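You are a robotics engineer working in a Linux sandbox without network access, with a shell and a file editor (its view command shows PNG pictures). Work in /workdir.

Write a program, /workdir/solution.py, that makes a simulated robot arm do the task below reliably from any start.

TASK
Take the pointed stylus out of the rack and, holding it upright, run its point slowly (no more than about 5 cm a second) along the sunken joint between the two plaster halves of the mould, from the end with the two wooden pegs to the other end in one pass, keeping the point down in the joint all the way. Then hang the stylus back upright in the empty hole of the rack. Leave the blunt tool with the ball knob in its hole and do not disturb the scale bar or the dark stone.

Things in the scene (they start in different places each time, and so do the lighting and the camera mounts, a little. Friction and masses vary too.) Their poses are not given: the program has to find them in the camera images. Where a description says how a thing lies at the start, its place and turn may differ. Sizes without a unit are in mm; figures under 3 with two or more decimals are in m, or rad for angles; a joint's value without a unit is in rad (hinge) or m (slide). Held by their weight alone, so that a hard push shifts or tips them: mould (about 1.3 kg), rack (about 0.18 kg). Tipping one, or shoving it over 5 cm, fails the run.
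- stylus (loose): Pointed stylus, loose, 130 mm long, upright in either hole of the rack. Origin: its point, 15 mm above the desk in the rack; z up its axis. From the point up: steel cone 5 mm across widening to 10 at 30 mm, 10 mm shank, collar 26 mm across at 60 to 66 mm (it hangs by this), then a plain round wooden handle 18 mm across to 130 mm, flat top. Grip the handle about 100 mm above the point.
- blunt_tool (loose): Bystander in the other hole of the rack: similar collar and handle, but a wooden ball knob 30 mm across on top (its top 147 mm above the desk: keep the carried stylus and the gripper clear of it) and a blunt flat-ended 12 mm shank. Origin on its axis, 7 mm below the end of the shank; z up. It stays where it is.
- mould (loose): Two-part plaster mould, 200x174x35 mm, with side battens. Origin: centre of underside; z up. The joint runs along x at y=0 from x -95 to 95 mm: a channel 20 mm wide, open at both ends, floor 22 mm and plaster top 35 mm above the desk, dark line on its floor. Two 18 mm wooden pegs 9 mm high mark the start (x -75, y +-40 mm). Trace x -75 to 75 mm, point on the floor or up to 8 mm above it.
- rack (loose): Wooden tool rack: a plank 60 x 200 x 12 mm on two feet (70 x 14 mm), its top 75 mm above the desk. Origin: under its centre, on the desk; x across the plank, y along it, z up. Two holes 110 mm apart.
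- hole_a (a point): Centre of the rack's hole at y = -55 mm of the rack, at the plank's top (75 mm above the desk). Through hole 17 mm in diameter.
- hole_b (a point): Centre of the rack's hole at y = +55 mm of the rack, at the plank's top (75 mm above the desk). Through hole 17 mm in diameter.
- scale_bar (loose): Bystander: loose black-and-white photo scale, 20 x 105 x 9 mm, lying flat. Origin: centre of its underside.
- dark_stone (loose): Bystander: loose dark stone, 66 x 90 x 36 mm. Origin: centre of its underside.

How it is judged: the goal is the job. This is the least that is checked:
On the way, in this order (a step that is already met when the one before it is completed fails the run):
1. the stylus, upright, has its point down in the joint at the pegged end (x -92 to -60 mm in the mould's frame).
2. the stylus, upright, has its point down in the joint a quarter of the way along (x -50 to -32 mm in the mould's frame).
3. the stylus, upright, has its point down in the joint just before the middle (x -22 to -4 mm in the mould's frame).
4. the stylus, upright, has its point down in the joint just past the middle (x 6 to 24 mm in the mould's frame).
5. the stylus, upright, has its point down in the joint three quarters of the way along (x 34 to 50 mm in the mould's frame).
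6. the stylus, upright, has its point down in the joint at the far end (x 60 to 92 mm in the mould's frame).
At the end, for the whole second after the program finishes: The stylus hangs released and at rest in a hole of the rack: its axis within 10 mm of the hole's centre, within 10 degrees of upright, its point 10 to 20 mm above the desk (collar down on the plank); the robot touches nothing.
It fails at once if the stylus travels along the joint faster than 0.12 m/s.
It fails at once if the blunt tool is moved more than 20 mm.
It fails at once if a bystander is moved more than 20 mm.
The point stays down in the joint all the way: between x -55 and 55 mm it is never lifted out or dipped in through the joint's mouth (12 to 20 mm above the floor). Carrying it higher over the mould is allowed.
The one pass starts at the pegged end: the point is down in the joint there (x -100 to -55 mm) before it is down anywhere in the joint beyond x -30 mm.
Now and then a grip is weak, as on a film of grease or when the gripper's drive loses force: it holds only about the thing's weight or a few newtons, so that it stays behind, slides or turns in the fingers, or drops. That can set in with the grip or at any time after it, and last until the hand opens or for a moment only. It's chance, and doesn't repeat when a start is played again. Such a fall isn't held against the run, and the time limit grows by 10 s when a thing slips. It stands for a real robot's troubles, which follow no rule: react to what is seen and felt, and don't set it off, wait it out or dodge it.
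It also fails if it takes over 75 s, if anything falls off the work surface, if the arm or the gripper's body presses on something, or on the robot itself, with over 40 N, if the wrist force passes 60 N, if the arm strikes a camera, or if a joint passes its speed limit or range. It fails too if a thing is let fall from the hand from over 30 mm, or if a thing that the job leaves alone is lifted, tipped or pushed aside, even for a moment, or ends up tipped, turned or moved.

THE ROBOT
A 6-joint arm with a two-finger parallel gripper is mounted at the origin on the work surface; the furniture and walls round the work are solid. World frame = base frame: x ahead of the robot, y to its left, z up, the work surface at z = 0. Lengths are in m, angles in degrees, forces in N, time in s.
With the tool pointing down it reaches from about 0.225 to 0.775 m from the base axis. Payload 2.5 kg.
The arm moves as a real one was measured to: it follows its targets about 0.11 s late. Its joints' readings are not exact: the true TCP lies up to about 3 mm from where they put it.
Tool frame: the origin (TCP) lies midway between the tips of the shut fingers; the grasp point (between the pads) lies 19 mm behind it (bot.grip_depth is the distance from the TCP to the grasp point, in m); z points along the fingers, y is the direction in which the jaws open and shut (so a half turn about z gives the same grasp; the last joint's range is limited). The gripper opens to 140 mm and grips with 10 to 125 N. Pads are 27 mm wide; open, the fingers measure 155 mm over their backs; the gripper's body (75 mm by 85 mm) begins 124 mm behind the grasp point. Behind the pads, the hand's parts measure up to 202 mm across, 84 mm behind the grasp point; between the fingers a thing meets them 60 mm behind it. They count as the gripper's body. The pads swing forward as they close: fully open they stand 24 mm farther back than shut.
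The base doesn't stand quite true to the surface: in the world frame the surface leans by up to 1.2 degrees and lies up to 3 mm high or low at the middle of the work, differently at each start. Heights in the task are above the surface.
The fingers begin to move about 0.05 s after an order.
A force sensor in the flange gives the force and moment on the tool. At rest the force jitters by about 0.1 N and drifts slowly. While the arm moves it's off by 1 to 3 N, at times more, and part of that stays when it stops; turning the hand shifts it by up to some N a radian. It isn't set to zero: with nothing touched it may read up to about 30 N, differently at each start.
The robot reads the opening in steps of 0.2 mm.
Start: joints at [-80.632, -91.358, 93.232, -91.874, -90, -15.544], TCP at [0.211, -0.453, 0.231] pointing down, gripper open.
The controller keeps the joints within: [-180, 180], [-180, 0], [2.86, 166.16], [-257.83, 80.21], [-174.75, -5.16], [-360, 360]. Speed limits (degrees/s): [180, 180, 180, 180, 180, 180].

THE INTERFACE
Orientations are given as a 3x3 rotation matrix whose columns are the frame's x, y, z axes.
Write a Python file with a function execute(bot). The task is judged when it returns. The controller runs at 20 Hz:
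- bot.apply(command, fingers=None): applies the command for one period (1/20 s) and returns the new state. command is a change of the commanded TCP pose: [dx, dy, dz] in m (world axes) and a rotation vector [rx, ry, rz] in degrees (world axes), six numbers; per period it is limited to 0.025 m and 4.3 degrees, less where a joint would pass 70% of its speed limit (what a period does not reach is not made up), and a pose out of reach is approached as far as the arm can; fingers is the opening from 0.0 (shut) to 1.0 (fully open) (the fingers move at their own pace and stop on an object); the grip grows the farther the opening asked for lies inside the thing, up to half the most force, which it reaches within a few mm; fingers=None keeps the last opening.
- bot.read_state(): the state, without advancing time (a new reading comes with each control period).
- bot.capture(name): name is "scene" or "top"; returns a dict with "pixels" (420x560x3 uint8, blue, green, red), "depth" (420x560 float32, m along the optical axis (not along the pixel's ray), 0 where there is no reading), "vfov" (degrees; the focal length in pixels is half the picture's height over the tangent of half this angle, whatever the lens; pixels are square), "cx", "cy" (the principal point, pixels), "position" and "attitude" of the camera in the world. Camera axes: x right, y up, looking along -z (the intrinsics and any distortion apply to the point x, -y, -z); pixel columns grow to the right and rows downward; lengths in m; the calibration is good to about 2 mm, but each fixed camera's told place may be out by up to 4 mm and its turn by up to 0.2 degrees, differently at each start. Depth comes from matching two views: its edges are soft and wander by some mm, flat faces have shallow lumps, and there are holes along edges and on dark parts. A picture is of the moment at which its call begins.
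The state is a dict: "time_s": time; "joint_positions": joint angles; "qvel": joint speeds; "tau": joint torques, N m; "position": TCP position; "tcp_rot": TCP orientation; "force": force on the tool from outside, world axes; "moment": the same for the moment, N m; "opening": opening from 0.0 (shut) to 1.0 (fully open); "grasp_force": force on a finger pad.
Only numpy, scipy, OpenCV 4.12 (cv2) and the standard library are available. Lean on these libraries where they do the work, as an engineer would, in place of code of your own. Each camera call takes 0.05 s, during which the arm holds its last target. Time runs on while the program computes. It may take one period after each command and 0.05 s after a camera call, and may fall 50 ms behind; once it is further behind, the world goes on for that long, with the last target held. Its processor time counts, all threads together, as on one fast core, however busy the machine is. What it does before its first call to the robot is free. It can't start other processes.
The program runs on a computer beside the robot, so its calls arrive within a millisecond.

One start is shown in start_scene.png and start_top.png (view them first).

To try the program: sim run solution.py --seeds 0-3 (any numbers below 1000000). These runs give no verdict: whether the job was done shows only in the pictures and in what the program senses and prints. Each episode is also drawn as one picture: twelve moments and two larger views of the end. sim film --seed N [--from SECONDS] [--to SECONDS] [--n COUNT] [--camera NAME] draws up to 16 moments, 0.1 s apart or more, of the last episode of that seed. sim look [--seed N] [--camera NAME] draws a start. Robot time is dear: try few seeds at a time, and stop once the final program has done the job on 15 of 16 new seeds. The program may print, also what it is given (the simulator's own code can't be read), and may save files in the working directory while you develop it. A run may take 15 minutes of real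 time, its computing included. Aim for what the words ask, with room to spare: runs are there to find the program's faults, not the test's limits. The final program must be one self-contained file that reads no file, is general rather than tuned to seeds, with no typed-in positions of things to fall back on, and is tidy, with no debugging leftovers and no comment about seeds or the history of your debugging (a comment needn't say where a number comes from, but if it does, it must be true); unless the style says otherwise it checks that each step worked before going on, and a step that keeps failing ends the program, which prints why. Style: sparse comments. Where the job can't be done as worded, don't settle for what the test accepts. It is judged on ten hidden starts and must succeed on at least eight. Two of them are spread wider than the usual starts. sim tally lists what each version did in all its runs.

View /workdir/start_scene.png

View /workdir/start_top.png

```bash
cd /workdir; ls -la; sim --help; sim run --help; sim look --help; sim film --help; python3 -c "import numpy,scipy,cv2;print(numpy.__version__,scipy.__version__,cv2.__version__)"; nproc
```

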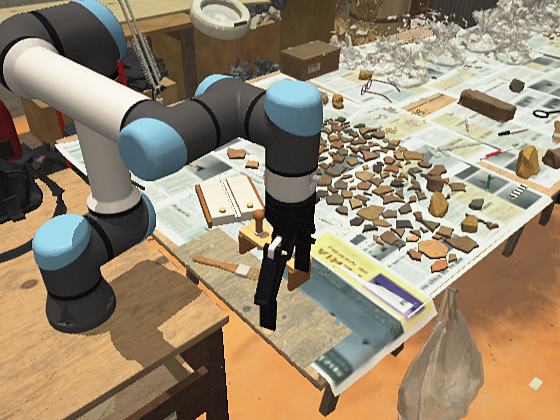

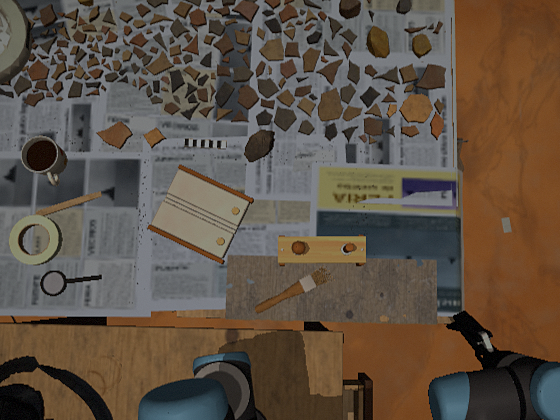

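```text
total 824
drwxr-xr-x  3 agent agent   4096 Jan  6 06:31 .
drwxr-xr-x 23 root  root    4096 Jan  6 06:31 ..
drwxr-xr-x  2 agent agent   4096 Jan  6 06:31 pics
-rw-r--r--  1 agent agent 439251 Jan  1  1970 start_scene.png
-rw-r--r--  1 agent agent 386587 Jan  1  1970 start_top.png
usage: sim [-h] {run,look,film,tally} ...

positional arguments:
  {run,look,film,tally}

options:
  -h, --help            show this help message and exit
usage: sim run [-h] [--seeds SEEDS] [--film] program

positional arguments:
  program

options:
  -h, --help     show this help message and exit
  --seeds SEEDS
  --film
usage: sim look [-h] [--seed SEED] [--camera CAMERA]

options:
  -h, --help       show this help message and exit
  --seed SEED
  --camera CAMERA
usage: sim film [-h] [--seed SEED] [--from START] [--to STOP] [--n N]
                [--camera CAMERA]

options:
  -h, --help       show this help message and exit
  --seed SEED
  --from START
  --to STOP
  --n N
  --camera CAMERA
2.3.5 1.16.1 4.12.0
4
```

```bash
cd /workdir; mkdir -p data; cat > grab.py <<'E'
import numpy as np, pickle, os, time
def execute(bot):
    s=bot.read_state()
    d={'state':s}
    for n in ('top','scene'):
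        d[n]=[bot.capture(n) for i in range(4)]
    k=len(os.listdir('data'))
    pickle.dump(d,open('data/g%d.pkl'%k,'wb'))
    print(s, bot.grip_depth)
    for n in ('top','scene'):
        print({k:v for k,v in d[n][0].items() if k not in('pixels','depth')})
E
sim run grab.py --seeds 0-5; ls data pics
```

```text
seed 0: ran (1.7 s)
  peaks (forces smoothed over 0.04 s; joint_speed as a share of its limit): {'wrist_N': 0.02, 'joint_speed': 0.0}
  printed:
    {'time_s': 0.0, 'joint_positions': array([-80.63303806, -91.35812043,  93.23237997, -91.87378245,
           -90.00021046, -15.5454909 ]), 'qvel': array([ 0.01092493, -0.02267497, -0.05086734, -0.02381859, -0.03547916,
           -0.00417791]), 'tau': array([-1.72758719e-01, -2.20136427e+01, -2.37243088e+01, -2.69841782e+00,
           -6.05191441e-03,  1.57845131e-02]), 'position': array([ 0.21061442, -0.45348197,  0.23119296]), 'tcp_rot': array([[ 4.21232943e-01, -9.06952484e-01, -4.97947184e-06],
           [-9.06952484e-01, -4.21232943e-01,  7.61792683e-06],
           [-9.00661524e-06,  1.30722262e-06, -1.00000000e+00]]), 'force': array([  5.10052412,   9.27740401, -15.50610979]), 'moment': array([ 0.29345488, -0.02554327,  0.08189539]), 'grasp_force': 0.0, 'opening': 0.9995571428571428} 0.0188
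    {'vfov': 40.08582656726273, 'cx': 281.35170959040244, 'cy': 207.93877680083366, 'position': array([ 0.33418284, -0.0936695 ,  1.37720839]), 'attitude': array([[ 0.00404981,  0.98962793, -0.14359719],
           [-0.99995272,  0.0027382 , -0.00933041],
           [-0.00884044,  0.14362819,  0.98959223]])}
    {'vfov': 44.94666126863767, 'cx': 277.58162094565887, 'cy': 209.97119059957583, 'position': array([-0.20914896, -0.93718216,  0.87327239]), 'attitude': array([[ 0.743502  ,  0.4157888 , -0.52375991],
           [-0.66789507,  0.42248454, -0.61271771],
           [-0.0334807 ,  0.80537351,  0.59182139]])}
seed 1: ran (1.7 s)
  peaks (forces smoothed over 0.04 s; joint_speed as a share of its limit): {'wrist_N': 0.03, 'joint_speed': 0.0}
  printed:
    {'time_s': 0.0, 'joint_positions': array([-80.63235051, -91.35812043,  93.23169242, -91.87378245,
           -90.00021046, -15.5441158 ]), 'qvel': array([ 0.00091567,  0.01325882, -0.06276347,  0.01368362,  0.05451735,
            0.03757299]), 'tau': array([  0.39726512, -22.46988516, -23.67740777,  -2.67443066,
             0.07217961,   0.03697174]), 'position': array([ 0.21062056, -0.45348366,  0.23119886]), 'tcp_rot': array([[ 4.21222060e-01, -9.06957538e-01, -3.02633652e-06],
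           [-9.06957538e-01, -4.21222060e-01, -4.22210359e-06],
           [ 2.55450898e-06,  4.52320189e-06, -1.00000000e+00]]), 'force': array([ 1.23629277, -9.21931057, -4.00857503]), 'moment': array([0.02489522, 0.00683355, 0.0018    ]), 'grasp_force': 0.0, 'opening': 0.9995571428571428} 0.0188
    {'vfov': 40.08582656726273, 'cx': 281.35170959040244, 'cy': 207.93877680083366, 'position': array([ 0.35868987, -0.08828145,  1.37406765]), 'attitude': array([[-0.01915025,  0.99450594, -0.10291361],
           [-0.9997912 , -0.01831405,  0.00906402],
           [ 0.00712945,  0.1030657 ,  0.994649  ]])}
    {'vfov': 44.94666126863767, 'cx': 277.58162094565887, 'cy': 209.97119059957583, 'position': array([-0.17939761, -0.90863557,  0.89658271]), 'attitude': array([[ 0.74853427,  0.40951293, -0.52153198],
           [-0.66293601,  0.44488406, -0.6021578 ],
           [-0.01457014,  0.79647808,  0.60449183]])}
seed 2: ran (1.7 s)
  peaks (forces smoothed over 0.04 s; joint_speed as a share of its limit): {'wrist_N': 0.03, 'joint_speed': 0.0}
  printed:
    {'time_s': 0.0, 'joint_positions': array([-80.63166296, -91.35812043,  93.23237997, -91.87378245,
           -90.00021046, -15.5441158 ]), 'qvel': array([-0.01637132, -0.00253914,  0.0214356 , -0.019967  ,  0.02514099,
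           -0.03826851]), 'tau': array([-3.03690839e-01, -2.20107200e+01, -2.37306073e+01, -2.70312100e+00,
           -1.05273988e-02, -2.85842633e-02]), 'position': array([ 0.21062531, -0.45347691,  0.23119296]), 'tcp_rot': array([[ 4.21232943e-01, -9.06952484e-01, -4.97965467e-06],
           [-9.06952484e-01, -4.21232943e-01,  7.61780732e-06],
           [-9.00658386e-06,  1.30743878e-06, -1.00000000e+00]]), 'force': array([ -0.38605387,  -3.20490441, -13.40669277]), 'moment': array([ 0.09194036, -0.19689293,  0.0453039 ]), 'grasp_force': 0.0, 'opening': 0.9995571428571428} 0.0188
    {'vfov': 40.08582656726273, 'cx': 281.35170959040244, 'cy': 207.93877680083366, 'position': array([ 0.31555662, -0.11574402,  1.39668056]), 'attitude': array([[-0.02883642,  0.98937245, -0.14251532],
           [-0.99937788, -0.0314322 , -0.01599601],
           [-0.02030558,  0.14196539,  0.98966333]])}
    {'vfov': 44.94666126863767, 'cx': 277.58162094565887, 'cy': 209.97119059957583, 'position': array([-0.21658615, -0.94157099,  0.87541694]), 'attitude': array([[ 0.75300828,  0.39080229, -0.52938843],
           [-0.65800477,  0.44370593, -0.60840345],
           [-0.00287268,  0.80647295,  0.59126401]])}
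seed 3: ran (1.7 s)
  peaks (forces smoothed over 0.04 s; joint_speed as a share of its limit): {'wrist_N': 0.02, 'joint_speed': 0.0}
  printed:
    {'time_s': 0.0, 'joint_positions': array([-80.63235051, -91.35812043,  93.23169242, -91.87378245,
           -89.99952291, -15.5441158 ]), 'qvel': array([-0.0378364 ,  0.02407283, -0.01046422,  0.03916606, -0.01006314,
           -0.02878152]), 'tau': array([-4.96124267e-01, -2.25233828e+01, -2.37087834e+01, -2.63785510e+00,
           -1.99297571e-02, -5.64146702e-03]), 'position': array([ 0.21062463, -0.45348299,  0.23119886]), 'tcp_rot': array([[ 4.21222060e-01, -9.06957538e-01,  8.81363414e-06],
           [-9.06957538e-01, -4.21222060e-01, -2.26887685e-06],
           [ 5.77027209e-06, -7.03789095e-06, -1.00000000e+00]]), 'force': array([4.49296391, 0.2386376 , 0.92098463]), 'moment': array([-0.00919374, -0.05836599,  0.04026494]), 'grasp_force': 0.0, 'opening': 0.9995571428571428} 0.0188
    {'vfov': 40.08582656726273, 'cx': 281.35170959040244, 'cy': 207.93877680083366, 'position': array([ 0.3083526 , -0.10490967,  1.38724286]), 'attitude': array([[-0.01233388,  0.98914078, -0.14645268],
           [-0.99985973, -0.01385982, -0.00940351],
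           [-0.0113312 ,  0.14631615,  0.98917298]])}
    {'vfov': 44.94666126863767, 'cx': 277.58162094565887, 'cy': 209.97119059957583, 'position': array([-0.22210741, -0.92318384,  0.87278567]), 'attitude': array([[ 0.77016719,  0.35046999, -0.53292897],
           [-0.63699034,  0.46577621, -0.61424411],
           [ 0.03295151,  0.81254127,  0.58197155]])}
seed 4: ran (1.7 s)
  peaks (forces smoothed over 0.04 s; joint_speed as a share of its limit): {'wrist_N': 0.03, 'joint_speed': 0.0}
  printed:
    {'time_s': 0.0, 'joint_positions': array([-80.63235051, -91.35812043,  93.23169242, -91.8730949 ,
           -90.00021046, -15.5441158 ]), 'qvel': array([ 0.00447889,  0.01845459,  0.01302927, -0.04821399, -0.00990233,
            0.01602181]), 'tau': array([ 3.35487591e-01, -2.26731214e+01, -2.37001867e+01, -2.65912141e+00,
           -1.18844866e-02, -2.17259610e-02]), 'position': array([ 0.21061989, -0.45347959,  0.23119766]), 'tcp_rot': array([[ 4.21222060e-01, -9.06957538e-01, -4.97956326e-06],
           [-9.06957538e-01, -4.21222060e-01,  7.61786707e-06],
           [-9.00658386e-06,  1.30743878e-06, -1.00000000e+00]]), 'force': array([-11.47309637,  -1.19310543,  -3.33621114]), 'moment': array([-0.05480045,  0.31432085,  0.08593295]), 'grasp_force': 0.0, 'opening': 0.9995571428571428} 0.0188
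    {'vfov': 40.08582656726273, 'cx': 281.35170959040244, 'cy': 207.93877680083366, 'position': array([ 0.3538442 , -0.08645019,  1.37385231]), 'attitude': array([[-0.03129911,  0.99046933, -0.13413008],
           [-0.99947421, -0.02987827,  0.01259333],
           [ 0.00846573,  0.13445372,  0.99088371]])}
    {'vfov': 44.94666126863767, 'cx': 277.58162094565887, 'cy': 209.97119059957583, 'position': array([-0.18715064, -0.90346559,  0.91821129]), 'attitude': array([[ 0.74928705,  0.41430972, -0.51663949],
           [-0.66223894,  0.46532647, -0.58729112],
           [-0.00291439,  0.78218842,  0.62303513]])}
seed 5: ran (1.7 s)
  peaks (forces smoothed over 0.04 s; joint_speed as a share of its limit): {'wrist_N': 0.02, 'joint_speed': 0.0}
  printed:
    {'time_s': 0.0, 'joint_positions': array([-80.63235051, -91.35812043,  93.23169242, -91.87447   ,
           -90.00021046, -15.54480335]), 'qvel': array([-0.00229077,  0.04856378,  0.03625217, -0.09803271,  0.0552836 ,
           -0.02902565]), 'tau': array([-2.95156454e-01, -2.19456569e+01, -2.37887543e+01, -2.67648200e+00,
           -5.02587392e-02,  1.84007789e-02]), 'position': array([ 0.21062123, -0.45348774,  0.23120006]), 'tcp_rot': array([[ 4.21232943e-01, -9.06952484e-01, -1.07310978e-06],
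           [-9.06952484e-01, -4.21232943e-01, -1.60620743e-05],
           [ 1.41155089e-05,  7.73913439e-06, -1.00000000e+00]]), 'force': array([  1.90424363, -10.83249738,  -2.19717323]), 'moment': array([-0.74858222, -0.07368643, -0.29237552]), 'grasp_force': 0.0, 'opening': 0.9995571428571428} 0.0188
    {'vfov': 40.08582656726273, 'cx': 281.35170959040244, 'cy': 207.93877680083366, 'position': array([ 0.31204903, -0.11476504,  1.39745849]), 'attitude': array([[-0.01838292,  0.98842374, -0.15060074],
           [-0.99970383, -0.02057342, -0.01299983],
           [-0.01594771,  0.15031716,  0.98850919]])}
    {'vfov': 44.94666126863767, 'cx': 277.58162094565887, 'cy': 209.97119059957583, 'position': array([-0.20318456, -0.9160406 ,  0.86718012]), 'attitude': array([[ 0.73743039,  0.40138796, -0.54321646],
           [-0.67501772,  0.4101126 , -0.61331781],
           [-0.02339847,  0.81895993,  0.57337348]])}
6 run
data:
g0.pkl
g1.pkl
g2.pkl
g3.pkl
g4.pkl
g5.pkl

pics:
```

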